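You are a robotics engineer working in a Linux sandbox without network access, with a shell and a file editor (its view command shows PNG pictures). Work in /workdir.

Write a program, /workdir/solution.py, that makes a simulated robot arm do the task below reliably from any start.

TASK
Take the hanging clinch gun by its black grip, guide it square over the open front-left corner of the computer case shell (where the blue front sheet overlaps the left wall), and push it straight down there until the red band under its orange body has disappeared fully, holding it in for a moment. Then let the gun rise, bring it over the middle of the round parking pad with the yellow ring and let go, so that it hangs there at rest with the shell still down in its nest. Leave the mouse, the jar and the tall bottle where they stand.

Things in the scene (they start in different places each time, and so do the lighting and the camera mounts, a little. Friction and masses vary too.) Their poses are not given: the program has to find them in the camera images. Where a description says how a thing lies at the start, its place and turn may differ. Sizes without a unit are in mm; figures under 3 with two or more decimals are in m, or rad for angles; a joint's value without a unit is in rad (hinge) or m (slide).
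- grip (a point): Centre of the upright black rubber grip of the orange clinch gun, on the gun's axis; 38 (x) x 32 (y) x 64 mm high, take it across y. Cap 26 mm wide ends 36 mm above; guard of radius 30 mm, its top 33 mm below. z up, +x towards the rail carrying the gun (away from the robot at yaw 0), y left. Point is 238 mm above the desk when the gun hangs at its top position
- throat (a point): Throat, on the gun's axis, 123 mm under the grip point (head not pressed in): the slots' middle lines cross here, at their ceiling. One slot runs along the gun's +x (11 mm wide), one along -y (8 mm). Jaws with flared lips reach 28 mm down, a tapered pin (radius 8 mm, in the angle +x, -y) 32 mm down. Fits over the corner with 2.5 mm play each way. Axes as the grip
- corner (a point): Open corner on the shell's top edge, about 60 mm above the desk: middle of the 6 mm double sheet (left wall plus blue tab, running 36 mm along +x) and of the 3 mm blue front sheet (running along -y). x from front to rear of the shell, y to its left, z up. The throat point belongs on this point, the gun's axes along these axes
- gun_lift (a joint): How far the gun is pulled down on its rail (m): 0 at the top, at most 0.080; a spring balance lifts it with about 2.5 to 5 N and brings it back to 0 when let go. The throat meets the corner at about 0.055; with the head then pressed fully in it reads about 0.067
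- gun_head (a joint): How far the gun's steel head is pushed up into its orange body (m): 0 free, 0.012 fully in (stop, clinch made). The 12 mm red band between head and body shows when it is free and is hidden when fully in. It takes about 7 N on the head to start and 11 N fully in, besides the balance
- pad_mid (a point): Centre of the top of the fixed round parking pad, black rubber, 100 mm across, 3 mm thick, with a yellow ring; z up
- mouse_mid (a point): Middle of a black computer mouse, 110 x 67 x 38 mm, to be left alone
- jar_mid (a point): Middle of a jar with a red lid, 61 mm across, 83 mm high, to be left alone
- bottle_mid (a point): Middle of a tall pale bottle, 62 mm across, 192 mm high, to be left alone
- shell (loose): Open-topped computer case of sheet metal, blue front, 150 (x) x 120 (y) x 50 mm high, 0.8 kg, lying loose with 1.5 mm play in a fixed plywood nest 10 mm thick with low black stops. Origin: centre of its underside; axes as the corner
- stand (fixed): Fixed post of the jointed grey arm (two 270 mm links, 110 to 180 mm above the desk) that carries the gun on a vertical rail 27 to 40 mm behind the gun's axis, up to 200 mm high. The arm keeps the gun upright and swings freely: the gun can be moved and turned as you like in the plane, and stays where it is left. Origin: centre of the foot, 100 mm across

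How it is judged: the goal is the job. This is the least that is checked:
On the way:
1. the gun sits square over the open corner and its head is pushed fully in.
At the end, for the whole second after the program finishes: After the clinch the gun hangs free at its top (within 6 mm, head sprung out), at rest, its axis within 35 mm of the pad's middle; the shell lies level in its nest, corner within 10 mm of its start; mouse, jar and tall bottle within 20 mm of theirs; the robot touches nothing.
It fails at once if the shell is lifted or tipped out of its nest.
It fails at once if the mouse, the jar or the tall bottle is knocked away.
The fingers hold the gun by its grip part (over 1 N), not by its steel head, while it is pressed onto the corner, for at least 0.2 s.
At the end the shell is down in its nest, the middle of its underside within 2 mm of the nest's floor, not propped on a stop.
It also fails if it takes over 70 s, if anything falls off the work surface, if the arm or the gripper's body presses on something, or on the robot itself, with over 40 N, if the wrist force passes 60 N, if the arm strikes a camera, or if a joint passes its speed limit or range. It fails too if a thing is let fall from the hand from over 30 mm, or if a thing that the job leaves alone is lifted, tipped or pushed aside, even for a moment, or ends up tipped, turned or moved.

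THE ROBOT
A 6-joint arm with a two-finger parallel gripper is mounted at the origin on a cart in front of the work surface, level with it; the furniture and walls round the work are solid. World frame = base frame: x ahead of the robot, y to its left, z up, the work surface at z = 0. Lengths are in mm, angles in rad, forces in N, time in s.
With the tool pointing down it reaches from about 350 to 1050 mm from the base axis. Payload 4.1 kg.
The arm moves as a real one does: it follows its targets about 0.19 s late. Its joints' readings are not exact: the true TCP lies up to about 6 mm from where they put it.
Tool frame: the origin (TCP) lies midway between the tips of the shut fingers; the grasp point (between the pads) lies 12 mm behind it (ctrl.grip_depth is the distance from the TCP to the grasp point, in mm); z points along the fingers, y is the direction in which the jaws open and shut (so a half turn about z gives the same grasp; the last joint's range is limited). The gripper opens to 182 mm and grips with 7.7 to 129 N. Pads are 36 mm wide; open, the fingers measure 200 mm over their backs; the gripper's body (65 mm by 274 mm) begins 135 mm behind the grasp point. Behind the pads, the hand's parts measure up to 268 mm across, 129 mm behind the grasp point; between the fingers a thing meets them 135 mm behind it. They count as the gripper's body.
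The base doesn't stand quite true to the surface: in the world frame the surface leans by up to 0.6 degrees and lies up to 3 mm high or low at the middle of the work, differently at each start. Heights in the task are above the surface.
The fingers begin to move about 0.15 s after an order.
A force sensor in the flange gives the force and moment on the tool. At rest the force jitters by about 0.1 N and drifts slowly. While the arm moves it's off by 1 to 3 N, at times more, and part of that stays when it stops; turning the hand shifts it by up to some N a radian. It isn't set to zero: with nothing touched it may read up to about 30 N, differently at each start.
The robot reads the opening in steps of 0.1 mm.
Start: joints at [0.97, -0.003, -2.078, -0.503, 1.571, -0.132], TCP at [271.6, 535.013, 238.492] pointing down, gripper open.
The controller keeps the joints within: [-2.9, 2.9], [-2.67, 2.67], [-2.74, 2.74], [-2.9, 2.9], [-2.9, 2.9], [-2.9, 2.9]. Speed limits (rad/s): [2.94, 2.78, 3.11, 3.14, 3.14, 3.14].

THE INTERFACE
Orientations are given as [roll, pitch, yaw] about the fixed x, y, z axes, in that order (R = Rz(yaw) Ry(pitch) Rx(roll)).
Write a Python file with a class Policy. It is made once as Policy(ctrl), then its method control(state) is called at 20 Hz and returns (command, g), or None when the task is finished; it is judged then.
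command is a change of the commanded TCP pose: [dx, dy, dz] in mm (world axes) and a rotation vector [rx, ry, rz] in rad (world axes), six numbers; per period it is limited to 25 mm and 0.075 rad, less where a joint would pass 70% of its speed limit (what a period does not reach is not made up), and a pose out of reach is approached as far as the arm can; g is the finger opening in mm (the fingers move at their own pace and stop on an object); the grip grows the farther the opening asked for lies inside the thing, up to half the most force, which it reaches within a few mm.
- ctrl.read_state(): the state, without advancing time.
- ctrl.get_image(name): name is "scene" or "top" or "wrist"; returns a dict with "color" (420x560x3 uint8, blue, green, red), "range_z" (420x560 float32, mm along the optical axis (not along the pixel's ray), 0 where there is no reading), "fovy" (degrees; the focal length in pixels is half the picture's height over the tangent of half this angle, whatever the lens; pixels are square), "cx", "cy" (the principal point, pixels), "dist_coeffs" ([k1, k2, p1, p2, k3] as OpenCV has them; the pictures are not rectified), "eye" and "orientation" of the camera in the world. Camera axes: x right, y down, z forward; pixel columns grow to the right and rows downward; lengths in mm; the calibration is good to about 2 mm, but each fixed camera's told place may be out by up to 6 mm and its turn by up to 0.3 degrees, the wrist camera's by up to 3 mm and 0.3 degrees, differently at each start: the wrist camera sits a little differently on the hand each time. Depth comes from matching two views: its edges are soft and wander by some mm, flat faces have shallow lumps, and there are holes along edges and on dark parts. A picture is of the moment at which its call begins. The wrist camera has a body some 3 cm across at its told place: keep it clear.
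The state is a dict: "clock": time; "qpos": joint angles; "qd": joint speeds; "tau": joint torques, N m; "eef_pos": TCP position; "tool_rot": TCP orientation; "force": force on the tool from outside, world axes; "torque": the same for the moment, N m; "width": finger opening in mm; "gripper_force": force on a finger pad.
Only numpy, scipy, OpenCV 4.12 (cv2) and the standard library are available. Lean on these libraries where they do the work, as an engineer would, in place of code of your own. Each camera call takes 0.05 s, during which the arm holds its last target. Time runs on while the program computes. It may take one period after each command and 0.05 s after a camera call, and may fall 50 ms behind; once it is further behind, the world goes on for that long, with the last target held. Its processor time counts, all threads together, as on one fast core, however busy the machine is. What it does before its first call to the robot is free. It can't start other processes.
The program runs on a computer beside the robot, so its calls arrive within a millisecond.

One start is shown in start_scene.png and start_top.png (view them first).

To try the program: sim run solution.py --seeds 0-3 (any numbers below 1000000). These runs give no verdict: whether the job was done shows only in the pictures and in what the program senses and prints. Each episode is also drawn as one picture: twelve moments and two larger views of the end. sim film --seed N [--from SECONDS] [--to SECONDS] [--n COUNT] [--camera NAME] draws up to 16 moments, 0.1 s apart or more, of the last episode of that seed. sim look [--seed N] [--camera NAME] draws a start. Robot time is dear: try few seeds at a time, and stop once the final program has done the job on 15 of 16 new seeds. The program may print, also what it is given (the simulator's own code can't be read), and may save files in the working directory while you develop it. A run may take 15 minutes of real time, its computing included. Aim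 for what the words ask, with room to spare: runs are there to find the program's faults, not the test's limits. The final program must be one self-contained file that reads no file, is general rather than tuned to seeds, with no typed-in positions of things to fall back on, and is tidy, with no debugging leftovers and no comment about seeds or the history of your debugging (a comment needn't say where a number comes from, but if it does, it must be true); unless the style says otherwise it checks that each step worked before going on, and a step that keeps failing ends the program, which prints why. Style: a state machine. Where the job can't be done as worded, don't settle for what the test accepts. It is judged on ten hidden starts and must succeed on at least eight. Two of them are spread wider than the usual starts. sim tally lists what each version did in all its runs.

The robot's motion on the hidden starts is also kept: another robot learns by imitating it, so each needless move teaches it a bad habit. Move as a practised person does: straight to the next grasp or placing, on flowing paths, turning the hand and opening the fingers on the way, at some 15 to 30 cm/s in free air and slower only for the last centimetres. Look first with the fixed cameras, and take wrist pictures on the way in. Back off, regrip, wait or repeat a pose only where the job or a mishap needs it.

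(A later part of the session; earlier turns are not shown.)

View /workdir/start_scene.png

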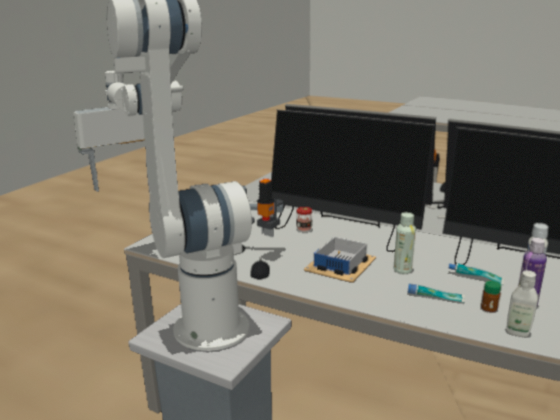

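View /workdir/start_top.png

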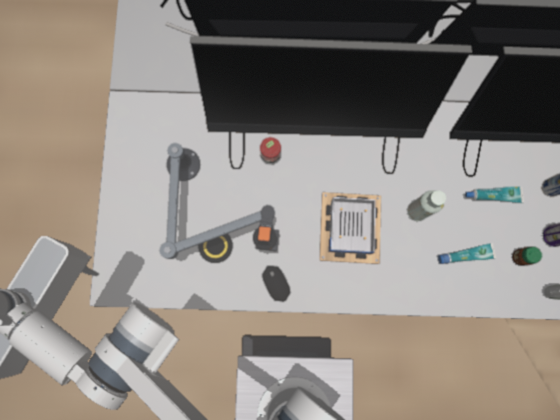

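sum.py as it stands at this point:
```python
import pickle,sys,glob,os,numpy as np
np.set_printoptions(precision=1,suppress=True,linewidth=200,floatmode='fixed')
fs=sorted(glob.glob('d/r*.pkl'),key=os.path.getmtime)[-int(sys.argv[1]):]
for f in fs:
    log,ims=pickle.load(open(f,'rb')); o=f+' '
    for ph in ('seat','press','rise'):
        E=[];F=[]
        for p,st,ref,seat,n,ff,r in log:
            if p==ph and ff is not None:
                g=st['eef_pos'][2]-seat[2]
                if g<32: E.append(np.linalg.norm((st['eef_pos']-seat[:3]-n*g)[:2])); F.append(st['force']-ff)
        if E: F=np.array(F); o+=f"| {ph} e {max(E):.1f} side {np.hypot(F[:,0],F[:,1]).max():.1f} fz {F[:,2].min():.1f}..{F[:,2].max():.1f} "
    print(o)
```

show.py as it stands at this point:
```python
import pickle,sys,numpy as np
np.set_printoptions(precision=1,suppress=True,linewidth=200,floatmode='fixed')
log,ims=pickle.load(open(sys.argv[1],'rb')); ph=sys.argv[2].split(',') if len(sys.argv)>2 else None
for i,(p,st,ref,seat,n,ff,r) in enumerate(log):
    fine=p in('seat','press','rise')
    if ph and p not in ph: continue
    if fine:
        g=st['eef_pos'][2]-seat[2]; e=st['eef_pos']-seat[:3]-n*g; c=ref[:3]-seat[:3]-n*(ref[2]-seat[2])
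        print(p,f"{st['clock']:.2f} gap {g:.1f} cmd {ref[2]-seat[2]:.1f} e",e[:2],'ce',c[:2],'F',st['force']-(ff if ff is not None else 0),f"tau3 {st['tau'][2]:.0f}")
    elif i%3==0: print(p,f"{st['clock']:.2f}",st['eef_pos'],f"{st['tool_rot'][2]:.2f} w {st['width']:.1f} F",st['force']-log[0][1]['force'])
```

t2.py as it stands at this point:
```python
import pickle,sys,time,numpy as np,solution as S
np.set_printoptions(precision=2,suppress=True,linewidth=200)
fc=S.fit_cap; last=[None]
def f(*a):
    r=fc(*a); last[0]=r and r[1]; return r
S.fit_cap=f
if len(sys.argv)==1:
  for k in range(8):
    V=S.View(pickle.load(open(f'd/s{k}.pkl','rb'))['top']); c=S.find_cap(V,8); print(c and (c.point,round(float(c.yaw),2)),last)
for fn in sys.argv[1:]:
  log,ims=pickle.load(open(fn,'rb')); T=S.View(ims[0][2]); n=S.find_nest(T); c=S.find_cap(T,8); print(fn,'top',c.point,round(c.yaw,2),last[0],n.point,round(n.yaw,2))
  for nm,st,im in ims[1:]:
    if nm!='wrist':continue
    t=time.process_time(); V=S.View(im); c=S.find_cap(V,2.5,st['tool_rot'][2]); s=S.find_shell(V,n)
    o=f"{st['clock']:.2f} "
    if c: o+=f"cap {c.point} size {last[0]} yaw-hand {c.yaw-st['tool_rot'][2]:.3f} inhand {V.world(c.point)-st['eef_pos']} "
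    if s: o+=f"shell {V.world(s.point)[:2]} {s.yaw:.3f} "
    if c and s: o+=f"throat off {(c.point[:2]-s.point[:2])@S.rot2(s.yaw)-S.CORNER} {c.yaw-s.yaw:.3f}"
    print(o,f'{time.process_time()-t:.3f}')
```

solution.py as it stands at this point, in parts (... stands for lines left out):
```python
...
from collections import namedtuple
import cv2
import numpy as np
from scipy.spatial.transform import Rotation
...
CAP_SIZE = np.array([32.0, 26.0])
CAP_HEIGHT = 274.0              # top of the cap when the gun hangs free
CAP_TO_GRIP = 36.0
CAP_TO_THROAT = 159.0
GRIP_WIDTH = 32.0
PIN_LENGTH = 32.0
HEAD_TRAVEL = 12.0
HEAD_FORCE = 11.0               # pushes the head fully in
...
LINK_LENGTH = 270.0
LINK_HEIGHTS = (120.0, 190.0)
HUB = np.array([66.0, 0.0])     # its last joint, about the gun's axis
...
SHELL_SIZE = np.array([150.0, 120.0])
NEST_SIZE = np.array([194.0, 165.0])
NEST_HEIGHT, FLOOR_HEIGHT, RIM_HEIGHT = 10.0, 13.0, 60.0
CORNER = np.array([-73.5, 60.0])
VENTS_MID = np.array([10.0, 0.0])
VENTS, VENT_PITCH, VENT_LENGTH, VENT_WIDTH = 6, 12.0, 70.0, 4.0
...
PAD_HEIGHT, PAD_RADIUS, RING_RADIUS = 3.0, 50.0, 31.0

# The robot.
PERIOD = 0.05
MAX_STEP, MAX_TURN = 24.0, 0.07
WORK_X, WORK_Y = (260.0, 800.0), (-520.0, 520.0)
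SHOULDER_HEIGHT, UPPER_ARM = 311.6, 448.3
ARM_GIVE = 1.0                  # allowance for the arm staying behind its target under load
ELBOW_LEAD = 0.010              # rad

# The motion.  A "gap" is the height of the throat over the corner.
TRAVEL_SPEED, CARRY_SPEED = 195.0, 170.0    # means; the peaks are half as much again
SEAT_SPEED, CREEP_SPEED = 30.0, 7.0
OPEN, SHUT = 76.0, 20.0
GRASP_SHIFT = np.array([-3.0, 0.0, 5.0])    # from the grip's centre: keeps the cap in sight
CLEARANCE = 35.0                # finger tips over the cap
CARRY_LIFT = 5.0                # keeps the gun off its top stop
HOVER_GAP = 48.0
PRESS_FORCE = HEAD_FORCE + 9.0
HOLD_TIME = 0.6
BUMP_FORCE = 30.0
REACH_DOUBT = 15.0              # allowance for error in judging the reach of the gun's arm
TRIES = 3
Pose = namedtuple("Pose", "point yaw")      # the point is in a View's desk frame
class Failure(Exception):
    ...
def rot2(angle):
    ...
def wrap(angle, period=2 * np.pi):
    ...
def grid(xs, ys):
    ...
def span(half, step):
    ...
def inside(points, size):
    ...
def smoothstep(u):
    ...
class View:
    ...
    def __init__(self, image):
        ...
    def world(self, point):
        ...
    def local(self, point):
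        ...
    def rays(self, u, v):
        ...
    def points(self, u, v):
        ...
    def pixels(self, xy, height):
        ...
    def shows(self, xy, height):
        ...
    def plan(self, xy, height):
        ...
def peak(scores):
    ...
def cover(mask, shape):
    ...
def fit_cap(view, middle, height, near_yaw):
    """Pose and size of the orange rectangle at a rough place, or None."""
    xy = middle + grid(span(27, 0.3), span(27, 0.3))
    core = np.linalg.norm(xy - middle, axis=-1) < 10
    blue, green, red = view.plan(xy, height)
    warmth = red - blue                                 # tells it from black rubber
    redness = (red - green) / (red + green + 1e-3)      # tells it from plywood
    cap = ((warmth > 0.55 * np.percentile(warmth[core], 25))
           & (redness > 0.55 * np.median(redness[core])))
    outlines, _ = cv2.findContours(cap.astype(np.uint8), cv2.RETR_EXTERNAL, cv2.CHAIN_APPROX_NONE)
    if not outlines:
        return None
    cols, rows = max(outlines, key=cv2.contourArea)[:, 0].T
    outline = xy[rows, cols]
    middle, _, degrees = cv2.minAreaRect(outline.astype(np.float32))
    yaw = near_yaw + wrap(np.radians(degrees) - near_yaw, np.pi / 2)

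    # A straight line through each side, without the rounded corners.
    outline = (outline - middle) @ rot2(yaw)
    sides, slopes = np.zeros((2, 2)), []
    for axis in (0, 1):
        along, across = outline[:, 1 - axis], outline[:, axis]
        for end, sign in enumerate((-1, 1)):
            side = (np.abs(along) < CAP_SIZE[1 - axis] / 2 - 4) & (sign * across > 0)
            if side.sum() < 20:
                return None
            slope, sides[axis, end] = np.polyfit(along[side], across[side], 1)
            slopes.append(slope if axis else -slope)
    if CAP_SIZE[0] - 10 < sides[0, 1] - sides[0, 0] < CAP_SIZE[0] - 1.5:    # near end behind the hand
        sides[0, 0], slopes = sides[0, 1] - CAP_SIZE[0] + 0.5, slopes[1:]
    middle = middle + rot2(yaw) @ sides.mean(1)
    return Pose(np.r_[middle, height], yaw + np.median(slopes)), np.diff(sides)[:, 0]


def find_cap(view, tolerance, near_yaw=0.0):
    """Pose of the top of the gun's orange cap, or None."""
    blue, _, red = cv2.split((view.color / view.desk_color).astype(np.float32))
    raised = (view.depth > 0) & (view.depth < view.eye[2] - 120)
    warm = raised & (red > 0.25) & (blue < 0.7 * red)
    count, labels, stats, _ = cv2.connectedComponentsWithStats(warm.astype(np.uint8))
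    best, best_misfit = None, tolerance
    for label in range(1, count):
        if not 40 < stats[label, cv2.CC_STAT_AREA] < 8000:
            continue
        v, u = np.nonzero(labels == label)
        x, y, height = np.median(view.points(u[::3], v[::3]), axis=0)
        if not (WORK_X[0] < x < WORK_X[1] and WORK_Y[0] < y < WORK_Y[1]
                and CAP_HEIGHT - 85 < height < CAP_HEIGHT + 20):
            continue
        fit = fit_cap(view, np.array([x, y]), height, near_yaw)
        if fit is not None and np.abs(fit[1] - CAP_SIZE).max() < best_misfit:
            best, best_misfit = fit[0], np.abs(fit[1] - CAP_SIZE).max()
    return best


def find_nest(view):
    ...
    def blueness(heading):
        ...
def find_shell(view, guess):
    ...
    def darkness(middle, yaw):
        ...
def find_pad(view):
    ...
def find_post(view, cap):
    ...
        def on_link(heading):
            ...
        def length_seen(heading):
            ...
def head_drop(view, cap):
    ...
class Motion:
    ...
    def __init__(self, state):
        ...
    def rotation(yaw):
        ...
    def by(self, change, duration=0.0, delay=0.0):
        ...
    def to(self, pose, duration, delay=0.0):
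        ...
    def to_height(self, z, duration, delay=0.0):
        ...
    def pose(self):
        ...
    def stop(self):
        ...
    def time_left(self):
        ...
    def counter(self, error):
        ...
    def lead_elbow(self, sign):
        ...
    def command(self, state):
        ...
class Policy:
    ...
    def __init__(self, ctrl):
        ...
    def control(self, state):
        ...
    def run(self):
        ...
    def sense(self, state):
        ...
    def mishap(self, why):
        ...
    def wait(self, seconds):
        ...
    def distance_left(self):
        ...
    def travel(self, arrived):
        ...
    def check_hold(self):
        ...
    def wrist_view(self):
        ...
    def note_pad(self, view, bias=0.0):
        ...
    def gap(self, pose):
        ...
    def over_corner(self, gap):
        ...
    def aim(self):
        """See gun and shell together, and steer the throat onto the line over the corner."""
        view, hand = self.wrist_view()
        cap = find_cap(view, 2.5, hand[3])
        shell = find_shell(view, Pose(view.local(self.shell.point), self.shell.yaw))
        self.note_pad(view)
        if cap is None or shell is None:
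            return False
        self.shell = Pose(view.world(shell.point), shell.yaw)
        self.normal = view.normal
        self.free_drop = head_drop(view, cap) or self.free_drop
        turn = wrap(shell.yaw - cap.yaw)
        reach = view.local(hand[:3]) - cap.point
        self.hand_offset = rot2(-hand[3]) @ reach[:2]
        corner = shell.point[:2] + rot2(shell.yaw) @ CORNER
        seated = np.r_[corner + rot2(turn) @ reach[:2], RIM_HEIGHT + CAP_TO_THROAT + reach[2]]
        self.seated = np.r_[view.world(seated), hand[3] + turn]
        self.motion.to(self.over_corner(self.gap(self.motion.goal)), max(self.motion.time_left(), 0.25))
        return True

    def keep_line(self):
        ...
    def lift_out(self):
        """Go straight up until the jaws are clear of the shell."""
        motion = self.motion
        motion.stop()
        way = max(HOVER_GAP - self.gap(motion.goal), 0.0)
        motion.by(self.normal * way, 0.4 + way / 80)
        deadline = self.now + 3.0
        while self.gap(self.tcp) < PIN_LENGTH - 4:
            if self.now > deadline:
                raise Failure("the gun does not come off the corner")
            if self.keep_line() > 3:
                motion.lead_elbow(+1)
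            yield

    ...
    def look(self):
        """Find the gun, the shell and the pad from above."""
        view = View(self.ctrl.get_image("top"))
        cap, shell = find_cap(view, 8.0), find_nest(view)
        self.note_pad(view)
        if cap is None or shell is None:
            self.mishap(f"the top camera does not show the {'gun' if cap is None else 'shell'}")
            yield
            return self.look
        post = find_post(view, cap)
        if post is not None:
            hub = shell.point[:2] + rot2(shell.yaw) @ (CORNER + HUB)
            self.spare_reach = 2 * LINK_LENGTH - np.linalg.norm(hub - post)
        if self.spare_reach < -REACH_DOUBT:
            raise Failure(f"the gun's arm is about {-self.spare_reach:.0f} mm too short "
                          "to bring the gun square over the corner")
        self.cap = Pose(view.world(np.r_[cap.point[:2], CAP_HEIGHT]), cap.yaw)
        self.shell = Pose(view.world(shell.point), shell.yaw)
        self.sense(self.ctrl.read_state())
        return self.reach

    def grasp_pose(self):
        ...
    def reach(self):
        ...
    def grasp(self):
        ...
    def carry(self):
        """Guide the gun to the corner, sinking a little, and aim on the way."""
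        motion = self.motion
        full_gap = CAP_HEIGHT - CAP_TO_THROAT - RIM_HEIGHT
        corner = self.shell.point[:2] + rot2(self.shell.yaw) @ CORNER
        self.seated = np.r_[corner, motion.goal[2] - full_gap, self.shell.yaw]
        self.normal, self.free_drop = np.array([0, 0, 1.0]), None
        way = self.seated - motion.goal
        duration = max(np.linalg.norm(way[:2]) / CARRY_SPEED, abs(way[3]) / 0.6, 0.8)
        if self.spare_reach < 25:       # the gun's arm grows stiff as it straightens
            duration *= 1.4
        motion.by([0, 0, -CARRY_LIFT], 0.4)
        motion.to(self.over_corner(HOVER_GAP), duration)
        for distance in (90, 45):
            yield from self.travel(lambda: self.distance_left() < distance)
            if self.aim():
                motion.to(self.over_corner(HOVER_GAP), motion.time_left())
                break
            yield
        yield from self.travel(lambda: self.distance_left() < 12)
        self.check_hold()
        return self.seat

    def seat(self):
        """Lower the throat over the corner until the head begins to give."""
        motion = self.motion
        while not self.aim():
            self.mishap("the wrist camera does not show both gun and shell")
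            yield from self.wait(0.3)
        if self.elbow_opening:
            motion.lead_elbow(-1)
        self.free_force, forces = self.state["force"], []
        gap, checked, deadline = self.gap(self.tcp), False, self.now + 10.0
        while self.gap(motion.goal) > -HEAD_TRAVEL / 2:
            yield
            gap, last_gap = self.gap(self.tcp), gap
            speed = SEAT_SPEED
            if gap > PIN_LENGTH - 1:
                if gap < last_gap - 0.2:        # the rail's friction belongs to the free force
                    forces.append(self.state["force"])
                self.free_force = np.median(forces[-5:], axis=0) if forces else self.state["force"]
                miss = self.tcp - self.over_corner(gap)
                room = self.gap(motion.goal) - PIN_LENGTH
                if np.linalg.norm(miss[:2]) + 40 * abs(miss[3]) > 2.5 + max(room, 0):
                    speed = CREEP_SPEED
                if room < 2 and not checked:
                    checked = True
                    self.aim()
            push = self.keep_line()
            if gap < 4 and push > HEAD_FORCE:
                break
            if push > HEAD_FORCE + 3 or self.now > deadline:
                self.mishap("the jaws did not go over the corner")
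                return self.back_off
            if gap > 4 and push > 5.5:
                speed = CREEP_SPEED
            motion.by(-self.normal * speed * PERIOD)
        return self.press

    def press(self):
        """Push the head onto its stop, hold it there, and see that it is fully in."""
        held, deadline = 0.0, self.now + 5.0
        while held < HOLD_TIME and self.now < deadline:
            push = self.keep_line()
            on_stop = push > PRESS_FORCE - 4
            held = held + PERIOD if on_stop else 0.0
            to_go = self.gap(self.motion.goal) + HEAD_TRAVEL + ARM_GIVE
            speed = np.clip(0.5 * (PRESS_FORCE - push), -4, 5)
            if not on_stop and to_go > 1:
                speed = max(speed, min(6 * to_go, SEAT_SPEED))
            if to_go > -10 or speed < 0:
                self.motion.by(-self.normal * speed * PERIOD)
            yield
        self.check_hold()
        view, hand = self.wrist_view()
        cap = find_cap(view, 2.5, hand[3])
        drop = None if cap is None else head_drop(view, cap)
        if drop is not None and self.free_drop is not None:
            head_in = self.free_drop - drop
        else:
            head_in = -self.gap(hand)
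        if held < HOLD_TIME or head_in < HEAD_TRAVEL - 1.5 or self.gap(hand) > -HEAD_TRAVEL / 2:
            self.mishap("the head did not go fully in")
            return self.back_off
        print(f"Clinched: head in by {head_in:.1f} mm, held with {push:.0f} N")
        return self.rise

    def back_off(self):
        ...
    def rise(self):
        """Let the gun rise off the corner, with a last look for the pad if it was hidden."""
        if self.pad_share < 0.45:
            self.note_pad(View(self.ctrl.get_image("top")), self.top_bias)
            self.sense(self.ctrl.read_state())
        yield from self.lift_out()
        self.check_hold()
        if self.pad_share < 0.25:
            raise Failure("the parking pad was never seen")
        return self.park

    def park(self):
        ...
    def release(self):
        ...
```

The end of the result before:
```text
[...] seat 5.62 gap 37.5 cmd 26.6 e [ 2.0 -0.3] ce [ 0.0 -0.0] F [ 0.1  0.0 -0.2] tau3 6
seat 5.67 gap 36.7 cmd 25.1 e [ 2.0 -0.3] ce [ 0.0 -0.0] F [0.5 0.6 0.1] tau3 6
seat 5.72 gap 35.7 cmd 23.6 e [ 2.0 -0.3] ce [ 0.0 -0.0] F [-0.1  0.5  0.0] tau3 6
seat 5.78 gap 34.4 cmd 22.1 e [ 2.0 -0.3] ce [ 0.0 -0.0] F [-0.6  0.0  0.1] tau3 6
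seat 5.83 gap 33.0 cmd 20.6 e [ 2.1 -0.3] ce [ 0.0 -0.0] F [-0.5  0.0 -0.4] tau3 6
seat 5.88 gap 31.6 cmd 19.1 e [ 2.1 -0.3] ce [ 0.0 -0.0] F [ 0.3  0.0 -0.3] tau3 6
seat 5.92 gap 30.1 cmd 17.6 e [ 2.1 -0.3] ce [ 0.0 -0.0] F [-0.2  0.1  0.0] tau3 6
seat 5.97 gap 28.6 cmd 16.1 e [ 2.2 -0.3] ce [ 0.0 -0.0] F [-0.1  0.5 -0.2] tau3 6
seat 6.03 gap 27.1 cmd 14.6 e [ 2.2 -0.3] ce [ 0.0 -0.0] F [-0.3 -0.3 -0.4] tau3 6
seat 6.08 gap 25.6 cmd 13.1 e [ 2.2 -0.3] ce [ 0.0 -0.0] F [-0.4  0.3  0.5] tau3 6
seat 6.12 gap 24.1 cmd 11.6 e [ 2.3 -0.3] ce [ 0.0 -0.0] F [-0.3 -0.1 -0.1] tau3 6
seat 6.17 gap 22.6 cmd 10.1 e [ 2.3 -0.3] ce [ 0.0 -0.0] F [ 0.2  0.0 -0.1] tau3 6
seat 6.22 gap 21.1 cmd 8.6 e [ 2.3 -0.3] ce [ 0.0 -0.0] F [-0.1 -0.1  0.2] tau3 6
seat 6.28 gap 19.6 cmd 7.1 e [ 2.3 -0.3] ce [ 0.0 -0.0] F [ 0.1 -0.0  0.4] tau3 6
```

```bash
cd /workdir; python3 - <<'E'
s=open('solution.py').read()
def rep(a,b):
    global s
    assert s.count(a)==1,a
    s=s.replace(a,b)
rep('''        self.shell = Pose(view.world(shell.point), shell.yaw)
        self.normal = view.normal
''','''        old_place = self.over_corner(self.gap(self.motion.goal))
        self.shell = Pose(view.world(shell.point), shell.yaw)
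        self.normal = view.normal
''')
rep('''        self.motion.to(self.over_corner(self.gap(self.motion.goal)), max(self.motion.time_left(), 0.25))
''','''        new_place = self.over_corner(self.gap(self.motion.goal))
        self.motion.by(new_place - old_place, max(self.motion.time_left(), 0.25))
''')
rep("motion.by(self.normal * way, 0.4 + way / 80)","motion.to(self.over_corner(self.gap(motion.goal) + way), 0.4 + way / 80)")
rep('''            speed = SEAT_SPEED
            if gap > PIN_LENGTH - 1:
''','''            miss, speed = self.tcp - self.over_corner(gap), SEAT_SPEED
            if gap < PIN_LENGTH + 8 and gap < last_gap - 0.7:       # friction leaves a steady miss
                motion.by(np.r_[-0.2 * np.clip(miss[:2], -2, 2), 0])
            if gap > PIN_LENGTH - 1:
''')
rep('''                miss = self.tcp - self.over_corner(gap)
                room''','''                room''')
rep('''        held, deadline = 0.0, self.now + 5.0
''','''        behind = self.tcp[2] - self.motion.goal[2] - SEAT_SPEED * ARM_LAG
        bottom = -HEAD_TRAVEL - ARM_GIVE - max(behind, 0.0)
        held, deadline = 0.0, self.now + 5.0
''')
rep("to_go = self.gap(self.motion.goal) + HEAD_TRAVEL + ARM_GIVE","to_go = self.gap(self.motion.goal) - bottom")
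rep("ARM_GIVE = 1.0 ","ARM_LAG = 0.26                  # s, from setting a target to reading it back\nARM_GIVE = 1.0 ")
open('solution.py','w').write(s)
E
cat solution.py tail.py > dev.py; sim run dev.py --seeds 6,8-14 | grep -v drawn; python3 sum.py 8
```

```text
seed 6: ran (13.47 s, 0.12 s of it while the program computed)
  peaks (forces smoothed over 0.04 s; joint_speed as a share of its limit): {'wrist_N': 33.55, 'joint_speed': 0.21}
  printed:
    Clinched: head in by 11.8 mm, held with 27 N
    Parked: 1 mm from the pad's middle, cap at 274 mm
      log d/r3138.pkl spare 126.0 pad [431.37027954 256.14837596   7.48180286] 0.6333333849906921 bias [-1.51458875 -1.7691894  -1.85655135]
seed 8: ran (13.58 s, 0.13 s of it while the program computed)
  peaks (forces smoothed over 0.04 s; joint_speed as a share of its limit): {'wrist_N': 27.46, 'joint_speed': 0.21}
  printed:
    Clinched: head in by 12.1 mm, held with 24 N
    Parked: 0 mm from the pad's middle, cap at 274 mm
      log d/r2995.pkl spare 111.0 pad [470.58966278 201.78005616   1.31383458] 0.7000000476837158 bias [-1.68807824 -0.27841323 -0.37594098]
seed 9: ran (14.28 s, 0.13 s of it while the program computed)
  peaks (forces smoothed over 0.04 s; joint_speed as a share of its limit): {'wrist_N': 28.06, 'joint_speed': 0.19}
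  printed:
    Clinched: head in by 11.9 mm, held with 24 N
    Parked: 1 mm from the pad's middle, cap at 274 mm
      log d/r3030.pkl spare 108.0 pad [418.43255204 280.56599992   1.48367667] 0.5510203838348389 bias [-6.74311047 -6.68860601 -3.22555299]
seed 10: ran (13.74 s, 0.14 s of it while the program computed)
  peaks (forces smoothed over 0.04 s; joint_speed as a share of its limit): {'wrist_N': 29.69, 'joint_speed': 0.3}
  printed:
    Clinched: head in by 12.1 mm, held with 26 N
    Parked: 0 mm from the pad's middle, cap at 274 mm
      log d/r3182.pkl spare 117.0 pad [493.03713167 226.04210232   2.47586131] 0.7833333611488342 bias [-2.3740205  -1.93299026 -3.84552365]
seed 11: ran (12.53 s, 0.13 s of it while the program computed)
  peaks (forces smoothed over 0.04 s; joint_speed as a share of its limit): {'wrist_N': 28.53, 'joint_speed': 0.33}
  printed:
    Clinched: head in by 12.2 mm, held with 25 N
    Parked: 1 mm from the pad's middle, cap at 274 mm
      log d/r2908.pkl spare 174.0 pad [498.61299202 239.06904611  -3.69784589] 0.7833333611488342 bias [ 5.00535627 -4.15745279  1.62818313]
seed 12: ran (11.89 s, 0.14 s of it while the program computed)
  peaks (forces smoothed over 0.04 s; joint_speed as a share of its limit): {'wrist_N': 29.07, 'joint_speed': 0.19}
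  printed:
    Clinched: head in by 12.1 mm, held with 25 N
    Parked: 1 mm from the pad's middle, cap at 273 mm
      log d/r2904.pkl spare 154.0 pad [460.0640976  225.82185654   4.07705932] 0.6000000238418579 bias [ 0.68212836 -5.88288341  0.57856865]
seed 13: ran (12.79 s, 0.14 s of it while the program computed)
  peaks (forces smoothed over 0.04 s; joint_speed as a share of its limit): {'wrist_N': 29.3, 'joint_speed': 0.19}
  printed:
    Clinched: head in by 12.1 mm, held with 25 N
    Parked: 1 mm from the pad's middle, cap at 272 mm
      log d/r3277.pkl spare 190.0 pad [476.1478363  216.81540658   4.91834317] 0.6503401398658752 bias [-3.69293963 -6.97212233 -0.02067317]
seed 14: ran (13.94 s, 0.14 s of it while the program computed)
  peaks (forces smoothed over 0.04 s; joint_speed as a share of its limit): {'wrist_N': 35.26, 'joint_speed': 0.2}
  printed:
    Clinched: head in by 12.3 mm, held with 30 N
    Parked: 0 mm from the pad's middle, cap at 274 mm
      log d/r2886.pkl spare 58.0 pad [ 4.21171627e+02  2.35741955e+02 -6.60326166e-02] 0.8530611991882324 bias [ -0.01220863  -9.76077435 -12.04625191]
8 run
d/r3138.pkl | seat e 1.3 side 2.2 fz -1.9..0.2 | press e 1.3 side 4.5 fz -1.5..27.0 | rise e 1.4 side 4.5 fz -6.1..26.9 
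d/r3182.pkl | seat e 1.5 side 0.9 fz -0.1..1.1 | press e 1.7 side 4.9 fz 1.2..25.9 | rise e 1.8 side 4.7 fz -2.4..25.8 
d/r2995.pkl | seat e 1.6 side 1.2 fz 0.3..1.2 | press e 2.1 side 3.8 fz 1.5..24.3 | rise e 2.1 side 3.7 fz -2.4..24.2 
d/r3030.pkl | seat e 0.8 side 1.1 fz 0.1..1.2 | press e 1.5 side 4.1 fz 1.6..24.4 | rise e 1.5 side 4.1 fz -2.8..24.2 
d/r2908.pkl | seat e 1.4 side 0.9 fz -0.1..1.3 | press e 2.1 side 4.4 fz 1.1..24.8 | rise e 2.1 side 4.4 fz -2.6..24.8 
d/r2904.pkl | seat e 0.5 side 0.8 fz 0.3..1.1 | press e 1.8 side 5.0 fz 1.3..25.5 | rise e 1.9 side 4.8 fz -2.7..25.6 
d/r2886.pkl | seat e 0.9 side 1.2 fz -0.2..1.0 | press e 2.3 side 6.0 fz 7.9..30.4 | rise e 2.5 side 5.4 fz -2.7..31.2 
d/r3277.pkl | seat e 0.4 side 1.2 fz 0.0..1.6 | press e 1.6 side 4.8 fz 0.9..25.4 | rise e 1.7 side 4.8 fz -2.6..25.7
```

```bash
cd /workdir; for f in 3138 3182 2995 3030 2908 2904 2886 3277; do python3 t2.py d/r$f.pkl | grep throat | tail -2 | sed 's/size.*shell/shell/'; done; python3 show.py d/r2995.pkl seat | head -36; python3 show.py d/r2886.pkl press,rise|awk 'NR%2'; sim film --seed 14 --from 6 --to 9.3 --n 12 --camera scene
```

```text
5.33 cap [499.46 -61.56 262.8 ] shell [ 537.25 -140.3 ] -0.342 throat off [4.44 0.54] 0.001 0.020
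8.07 cap [494.53 -61.4  207.26] shell [ 537.57 -140.34] -0.342 throat off [ 0.49 -0.95] -0.000 0.019
5.34 cap [462.01 -90.71 260.67] shell [ 530.47 -138.86] 0.100 throat off [ 3.74 -1.85] 0.002 0.019
8.39 cap [458.46 -89.29 207.17] shell [ 530.58 -138.9 ] 0.100 throat off [ 1.04 -0.4 ] -0.005 0.019
5.43 cap [510.52 -78.23 260.28] shell [ 560.12 -154.24] -0.239 throat off [ 2.37 -0.78] -0.002 0.018
8.38 cap [509.21 -75.86 207.37] shell [ 560.35 -154.07] -0.239 throat off [1.12 1.4 ] 0.011 0.017
5.58 cap [530.46 -85.99 262.99] shell [ 593.12 -149.75] -0.038 throat off [ 3.66 -1.35] -0.004 0.019
8.53 cap [527.7  -85.17 207.14] shell [ 593.16 -149.62] -0.038 throat off [ 1.16 -0.48] -0.001 0.018
7.83 cap [454.6   58.74 206.96] shell [528.22  -2.72] 0.045 throat off [1.09 0.92] -0.002 0.018
11.18 cap [498.72 241.49 273.55] shell [528.35  -4.47] 0.046 throat off [ 53.71 180.99] -0.033 0.018
7.49 cap [423.88  78.54 206.97] shell [476.89  -1.12] -0.279 throat off [1.09 0.3 ] -0.002 0.019
10.54 cap [459.88 226.87 273.48] shell [476.69  -1.68] -0.279 throat off [ -4.65 151.82] 0.277 0.019
5.59 cap [517.31 -97.82 258.47] shell [ 597.88 -147.28] 0.153 throat off [0.3  0.36] -0.004 0.020
8.44 cap [518.31 -97.62 207.6 ] shell [ 598.13 -147.31] 0.151 throat off [1.17 0.46] 0.002 0.024
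8.09 cap [520.19  30.65 206.07] shell [581.96 -36.83] -0.101 throat off [ 1.08 -0.18] 0.003 0.019
11.44 cap [478.7  217.04 272.47] shell [582.71 -37.58] -0.102 throat off [-59.98 180.32] 0.102 0.019
seat 4.83 gap 42.6 cmd 48.3 e [-4.4  8.0] ce [-0.4 -1.0] F [-0.3  0.6 -0.2] tau3 48
seat 4.93 gap 46.0 cmd 46.8 e [-2.2  1.9] ce [-0.3 -0.7] F [0.0 0.0 0.0] tau3 42
seat 4.98 gap 46.9 cmd 45.3 e [-1.5  0.7] ce [-0.1 -0.4] F [0.0 0.0 0.0] tau3 37
seat 5.03 gap 46.9 cmd 43.8 e [-1.6  0.4] ce [-0.0 -0.1] F [0.0 0.0 0.0] tau3 35
seat 5.08 gap 46.4 cmd 42.3 e [-1.6  0.4] ce [0.0 0.0] F [0.0 0.0 0.0] tau3 31
seat 5.13 gap 45.6 cmd 40.8 e [-1.8  0.5] ce [0.0 0.0] F [ 0.2 -0.1  0.1] tau3 26
seat 5.18 gap 45.0 cmd 39.3 e [-1.3  0.3] ce [0.0 0.0] F [-0.1  0.2 -0.2] tau3 20
seat 5.23 gap 44.9 cmd 37.8 e [-0.1 -0.1] ce [0.0 0.0] F [ 0.5 -0.0  0.1] tau3 14
seat 5.28 gap 44.6 cmd 36.3 e [ 1.1 -0.4] ce [0.0 0.0] F [ 0.2  0.3 -0.3] tau3 7
seat 5.33 gap 44.2 cmd 34.8 e [ 2.1 -0.8] ce [0.0 0.0] F [ 0.2 -0.7  0.9] tau3 2
seat 5.38 gap 43.0 cmd 33.3 e [ 2.4 -0.9] ce [0.0 0.0] F [ 0.2 -0.7  0.5] tau3 2
seat 5.43 gap 41.3 cmd 32.0 e [ 2.1 -1.3] ce [ 0.1 -0.5] F [ 0.2 -0.3  0.6] tau3 4
seat 5.53 gap 37.2 cmd 30.5 e [ 0.4 -0.7] ce [ 0.0 -0.2] F [-0.3  0.0 -0.8] tau3 9
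seat 5.58 gap 35.7 cmd 29.0 e [-0.3 -0.5] ce [0.0 0.0] F [-0.1  0.5 -0.7] tau3 9
seat 5.63 gap 34.6 cmd 27.5 e [-0.6 -0.4] ce [0.1 0.3] F [0.0 0.2 0.3] tau3 8
seat 5.68 gap 33.5 cmd 26.0 e [-0.6 -0.4] ce [0.2 0.4] F [0.0 0.1 0.0] tau3 7
seat 5.73 gap 32.3 cmd 24.5 e [-0.5 -0.4] ce [0.3 0.5] F [-0.3  0.3  0.0] tau3 7
seat 5.78 gap 30.9 cmd 23.0 e [-0.3 -0.4] ce [0.3 0.5] F [0.4 0.4 0.3] tau3 7
seat 5.83 gap 29.4 cmd 21.5 e [-0.1 -0.5] ce [0.4 0.6] F [0.5 0.5 0.3] tau3 6
seat 5.88 gap 27.8 cmd 20.0 e [ 0.1 -0.5] ce [0.3 0.7] F [-0.3  0.1  0.6] tau3 6
seat 5.93 gap 26.3 cmd 18.5 e [ 0.3 -0.6] ce [0.3 0.9] F [ 0.2 -0.1  0.9] tau3 6
seat 5.98 gap 24.7 cmd 17.0 e [ 0.4 -0.6] ce [0.2 1.0] F [ 0.6 -0.3  0.4] tau3 6
seat 6.03 gap 23.1 cmd 15.5 e [ 0.4 -0.6] ce [0.1 1.1] F [ 0.3 -0.3  0.3] tau3 5
seat 6.08 gap 21.6 cmd 14.0 e [ 0.3 -0.6] ce [0.1 1.2] F [-0.0 -0.3  0.5] tau3 5
seat 6.13 gap 20.1 cmd 12.5 e [ 0.2 -0.5] ce [0.0 1.3] F [ 0.6 -0.5  0.7] tau3 5
seat 6.18 gap 18.7 cmd 11.0 e [ 0.1 -0.5] ce [0.0 1.4] F [0.3 0.0 0.5] tau3 6
seat 6.23 gap 17.2 cmd 9.5 e [-0.0 -0.4] ce [0.0 1.5] F [0.2 0.3 0.7] tau3 6
seat 6.28 gap 15.7 cmd 8.0 e [-0.1 -0.1] ce [0.0 1.5] F [-0.2 -0.1  0.6] tau3 6
seat 6.33 gap 14.3 cmd 6.5 e [-0.1  0.4] ce [0.0 1.4] F [0.7 0.9 1.0] tau3 6
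seat 6.38 gap 12.8 cmd 5.0 e [-0.0  1.0] ce [0.0 1.2] F [0.2 0.4 0.9] tau3 6
seat 6.43 gap 11.3 cmd 3.5 e [0.1 1.4] ce [0.0 0.9] F [ 0.1 -0.1  1.2] tau3 6
seat 6.48 gap 9.7 cmd 2.0 e [0.2 1.6] ce [-0.0  0.6] F [ 0.4 -0.4  1.2] tau3 5
seat 6.53 gap 8.2 cmd 0.5 e [0.2 1.6] ce [-0.1  0.3] F [-0.3 -0.5  0.8] tau3 5
seat 6.58 gap 6.7 cmd -1.0 e [0.3 1.6] ce [-0.1 -0.0] F [0.3 0.3 0.7] tau3 5
seat 6.63 gap 5.2 cmd -2.5 e [0.4 1.6] ce [-0.2 -0.3] F [0.1 0.2 1.0] tau3 5
seat 6.68 gap 3.7 cmd -4.0 e [0.4 1.6] ce [-0.3 -0.6] F [0.1 0.4 0.4] tau3 5
press 6.94 gap 0.5 cmd -8.9 e [0.2 0.1] ce [0.1 1.9] F [-2.6 -2.3  7.9] tau3 4
press 7.04 gap -1.7 cmd -11.0 e [1.2 0.7] ce [0.1 1.9] F [-1.5 -0.4  8.9] tau3 -0
press 7.14 gap -5.0 cmd -12.1 e [1.3 0.8] ce [0.1 1.9] F [-0.2 -1.3 10.2] tau3 1
press 7.24 gap -7.6 cmd -12.5 e [1.2 0.8] ce [0.1 1.9] F [ 1.0 -1.8 10.7] tau3 -0
press 7.34 gap -8.9 cmd -13.0 e [1.2 0.8] ce [0.1 1.9] F [ 1.2 -1.9 11.4] tau3 -1
press 7.44 gap -9.6 cmd -13.4 e [1.2 0.8] ce [0.1 1.9] F [ 1.5 -2.1 11.3] tau3 -1
press 7.54 gap -10.1 cmd -13.8 e [1.2 0.8] ce [0.1 1.9] F [ 1.3 -1.9 11.6] tau3 -2
press 7.64 gap -10.5 cmd -14.2 e [1.2 0.8] ce [0.1 1.9] F [ 1.2 -1.7 12.0] tau3 -2
press 7.74 gap -10.9 cmd -14.7 e [1.2 0.8] ce [0.1 1.9] F [ 1.2 -2.0 11.7] tau3 -2
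press 7.84 gap -11.3 cmd -14.9 e [1.3 0.8] ce [0.1 1.9] F [-1.9 -0.6 17.2] tau3 -2
press 7.94 gap -11.3 cmd -14.8 e [1.6 0.7] ce [0.1 1.9] F [-5.6  1.2 23.6] tau3 -3
press 8.04 gap -11.3 cmd -14.6 e [1.9 0.7] ce [0.1 1.9] F [-5.8  1.5 24.6] tau3 -4
press 8.14 gap -11.3 cmd -14.2 e [2.0 0.6] ce [0.1 1.9] F [-5.8  1.6 27.1] tau3 -5
press 8.24 gap -11.3 cmd -13.8 e [2.1 0.6] ce [0.1 1.9] F [-5.4  1.6 28.8] tau3 -6
press 8.34 gap -11.3 cmd -13.4 e [2.2 0.6] ce [0.1 1.9] F [-5.3  1.7 30.1] tau3 -7
rise 8.44 gap -11.3 cmd -12.9 e [2.3 0.5] ce [0.1 1.8] F [-5.1  1.2 30.7] tau3 -7
rise 8.59 gap -11.3 cmd -10.5 e [2.4 0.5] ce [0.1 1.8] F [-5.1  1.5 31.2] tau3 5
rise 8.69 gap -11.1 cmd -6.0 e [2.4 0.5] ce [0.1 1.6] F [-1.7  0.2 11.3] tau3 22
rise 8.79 gap -10.5 cmd 0.0 e [1.3 0.9] ce [0.1 1.5] F [ 2.6 -1.3 11.2] tau3 39
rise 8.89 gap -7.8 cmd 7.1 e [0.3 1.3] ce [0.1 1.2] F [ 1.8 -0.8  8.7] tau3 40
rise 8.99 gap -2.7 cmd 14.8 e [0.4 1.2] ce [0.0 1.0] F [-0.6  0.5  6.8] tau3 42
rise 9.09 gap 3.0 cmd 22.6 e [0.3 1.2] ce [0.0 0.8] F [-0.0  0.4 -1.4] tau3 45
rise 9.19 gap 9.9 cmd 30.2 e [0.2 1.2] ce [0.0 0.5] F [-0.4  0.4 -2.5] tau3 49
rise 9.29 gap 19.6 cmd 37.0 e [1.3 0.8] ce [0.0 0.3] F [-0.4  0.8 -1.2] tau3 45
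picture: /workdir/pics/part_0_14.png
```

View /workdir/pics/part_0_14.png

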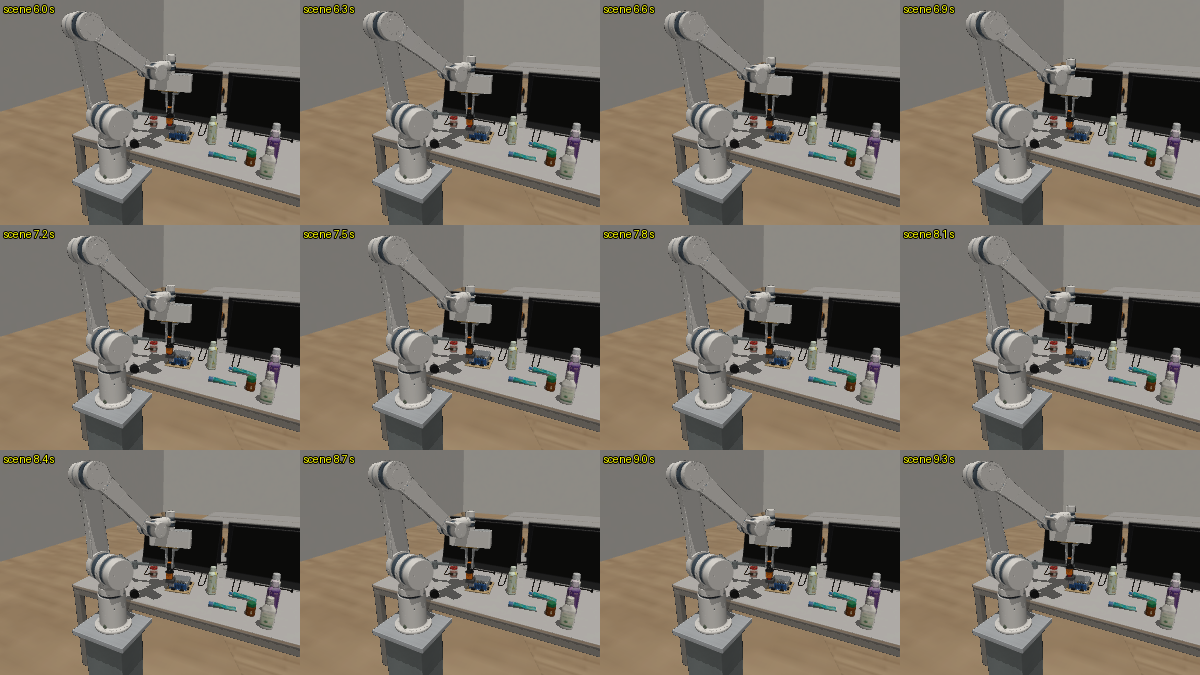

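```bash
cd /workdir; python3 - <<'E'
s=open('solution.py').read()
def rep(a,b):
    global s
    assert s.count(a)==1,a
    s=s.replace(a,b)
rep('''            if gap < PIN_LENGTH + 8 and gap < last_gap - 0.7:       # friction leaves a steady miss
                motion.by(np.r_[-0.2 * np.clip(miss[:2], -2, 2), 0])
''','''            if gap < PIN_LENGTH + 8 and gap < last_gap - 0.7:
                # Joint friction can leave a steady miss along the arm.
                out = self.tcp[:2] / np.linalg.norm(self.tcp[:2])
                motion.by(np.r_[-0.2 * np.clip(miss[:2] @ out, -2, 2) * out, 0])
''')
rep('''def find_cap(view, tolerance, near_yaw=0.0):
    """Pose of the top of the gun's orange cap, or None."""''','''def find_cap(view, tolerance, *near_yaws):
    """Pose of the top of the gun's orange cap, within 45 degrees of a given yaw, or None."""''')
rep('''        fit = fit_cap(view, np.array([x, y]), height, near_yaw)
        if fit is not None and np.abs(fit[1] - CAP_SIZE).max() < best_misfit:
            best, best_misfit = fit[0], np.abs(fit[1] - CAP_SIZE).max()
''','''        for near_yaw in near_yaws:
            pose, misfit = fit_cap(view, np.array([x, y]), height, near_yaw)
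            if misfit < best_misfit:
                best, best_misfit = pose, misfit
''')
rep('"""Pose and size of the orange rectangle at a rough place, or None."""','"""Pose of the orange rectangle at a rough place, and how far its size is from the cap\'s."""')
rep('''    if not outlines:
        return None
''','''    if not outlines:
        return None, np.inf
''')
rep('''            if side.sum() < 20:
                return None
''','''            if side.sum() < 20:
                return None, np.inf
''')
rep('''    return Pose(np.r_[middle, height], yaw + np.median(slopes)), np.diff(sides)[:, 0]
''','''    misfit = np.abs(np.diff(sides)[:, 0] - CAP_SIZE).max()
    return Pose(np.r_[middle, height], yaw + np.median(slopes)), misfit
''')
rep("find_cap(view, 8.0)","find_cap(view, 8.0, -np.pi / 4, np.pi / 4)")
rep('''        self.check_hold()
        if self.pad_share < 0.25:
''','''        self.check_hold()
        view, _ = self.wrist_view()
        before = view.local(self.shell.point)
        shell = find_shell(view, Pose(before, self.shell.yaw))
        if shell is not None and np.linalg.norm((shell.point - before)[:2]) > 6:
            raise Failure("the shell has left its place in the nest")
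        if self.pad_share < 0.25:
''')
rep('"""Let the gun rise off the corner, with a last look for the pad if it was hidden."""','"""Let the gun rise off the corner and see that the shell has stayed behind."""')
rep("        if self.pad_share < 0.45:\n","        if self.pad_share < 0.45:       # the gun no longer hides the pad\n")
open('solution.py','w').write(s)
E
sed -i 's/find_cap(\([TV]\),8)/find_cap(\1,8,-.785,.785)/g; s/last\[0\]=r and r\[1\]/last[0]=round(r[1],1)/' t2.py st.py; python3 t2.py
cat > tail3.py <<'E'
_Q=Policy
class Policy(_Q):
    first=True; g1=True
    def aim(s):
        global CORNER
        CORNER=np.array([-73.5,60.])+([-9,9] if s.first else [0,0])
        return super().aim()
    def back_off(s):
        s.first=False
        return (yield from super().back_off())
    def grasp_pose(s):
        p=super().grasp_pose()
        if s.g1 and not s.mishaps: p[0]-=50*(s.top_bias is not None)
        return p
    def rise(s):
        cv2.imwrite('hold.png',cv2.resize(s.ctrl.get_image('scene')['color'][190:290,270:380],None,fx=6,fy=6,interpolation=2))
        return (yield from super().rise())
    def park(s):
        cv2.imwrite('free.png',cv2.resize(s.ctrl.get_image('scene')['color'][190:290,270:380],None,fx=6,fy=6,interpolation=2))
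        return (yield from super().park())
E
cat solution.py tail.py tail3.py > dev3.py; sim run dev3.py --seeds 8; python3 sum.py 1; python3 show.py d/r2995.pkl seat,back_off | awk 'NR%3==0' | head -40; python3 -c "
import cv2,numpy as np; cv2.imwrite('a.png',np.hstack([cv2.imread('hold.png'),cv2.imread('free.png')]))"
```

View /workdir/a.png

```text
(array([489.49, 170.75, 268.43]), 0.13) [np.float64(1.0)]
(array([463.99, 150.69, 267.4 ]), -0.21) [np.float64(6.4)]
(array([450.93, 102.54, 268.51]), -0.17) [np.float64(7.0)]
(array([500.94, 143.69, 272.53]), 0.05) [np.float64(1.0)]
(array([396.45, 232.57, 272.06]), -0.33) [np.float64(6.9)]
(array([485.99,  75.92, 271.02]), 0.17) [np.float64(0.2)]
(array([476.79, 129.29, 271.97]), -0.07) [np.float64(6.9)]
(array([434.53, 193.27, 271.39]), -0.27) [np.float64(6.7)]
seed 8: ran (11.28 s, 0.13 s of it while the program computed)
  peaks (forces smoothed over 0.04 s; joint_speed as a share of its limit): {'wrist_N': 4.9, 'joint_speed': 0.21}
  printed:
    5.1 s: the fingers did not close square on the grip; trying again
      aim miss 8.53
      aim miss 8.78
      aim miss 8.98
    9.0 s: the wrist camera does not show both gun and shell; trying again
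      aim miss 9.33
    9.3 s: the wrist camera does not show both gun and shell; trying again
      aim miss 9.68
    Stopped in SEAT: the wrist camera does not show both gun and shell (3 tries)
      log d/r2995.pkl spare 111.0 pad [470.1010413  200.95582452   1.22191957] 0.6333333849906921 bias [-1.68807824 -0.27841323 -0.37594098]
seed 8 drawn, picture: /workdir/pics/film_33_8.png
1 run
d/r2995.pkl 
seat 9.08 gap 47.1 cmd 48.0 e [-1.0  2.9] ce [0.0 0.0] F [-3.0  9.7  9.2] tau3 44
seat 9.23 gap 48.1 cmd 48.0 e [-0.3  1.5] ce [0.0 0.0] F [-3.3 10.0  8.4] tau3 45
seat 9.43 gap 48.6 cmd 48.0 e [0.1 0.8] ce [0.0 0.0] F [-3.4 10.2  8.3] tau3 45
seat 9.58 gap 48.8 cmd 48.0 e [0.2 0.6] ce [0.0 0.0] F [-3.5 10.3  8.7] tau3 46
seat 9.78 gap 48.8 cmd 48.9 e [0.3 0.4] ce [0.3 0.5] F [-3.3 10.3  8.8] tau3 46
seat 9.93 gap 49.4 cmd 48.9 e [0.9 0.2] ce [0.3 0.5] F [-3.2 10.4  8.8] tau3 45
[ WARN:0@0.009] global loadsave.cpp:275 findDecoder imread_('hold.png'): can't open/read file: check file path/integrity
[ WARN:0@0.009] global loadsave.cpp:275 findDecoder imread_('free.png'): can't open/read file: check file path/integrity
Traceback (most recent call last):
  File "<string>", line 2, in <module>
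    import cv2,numpy as np; cv2.imwrite('a.png',np.hstack([cv2.imread('hold.png'),cv2.imread('free.png')]))
                            ~~~~~~~~~~~^^^^^^^^^^^^^^^^^^^^^^^^^^^^^^^^^^^^^^^^^^^^^^^^^^^^^^^^^^^^^^^^^^^^
cv2.error: OpenCV(4.12.0) :-1: error: (-5:Bad argument) in function 'imwrite'
> Overload resolution failed:
>  - img data type = object is not supported
>  - Expected Ptr<cv::UMat> for argument 'img'
```

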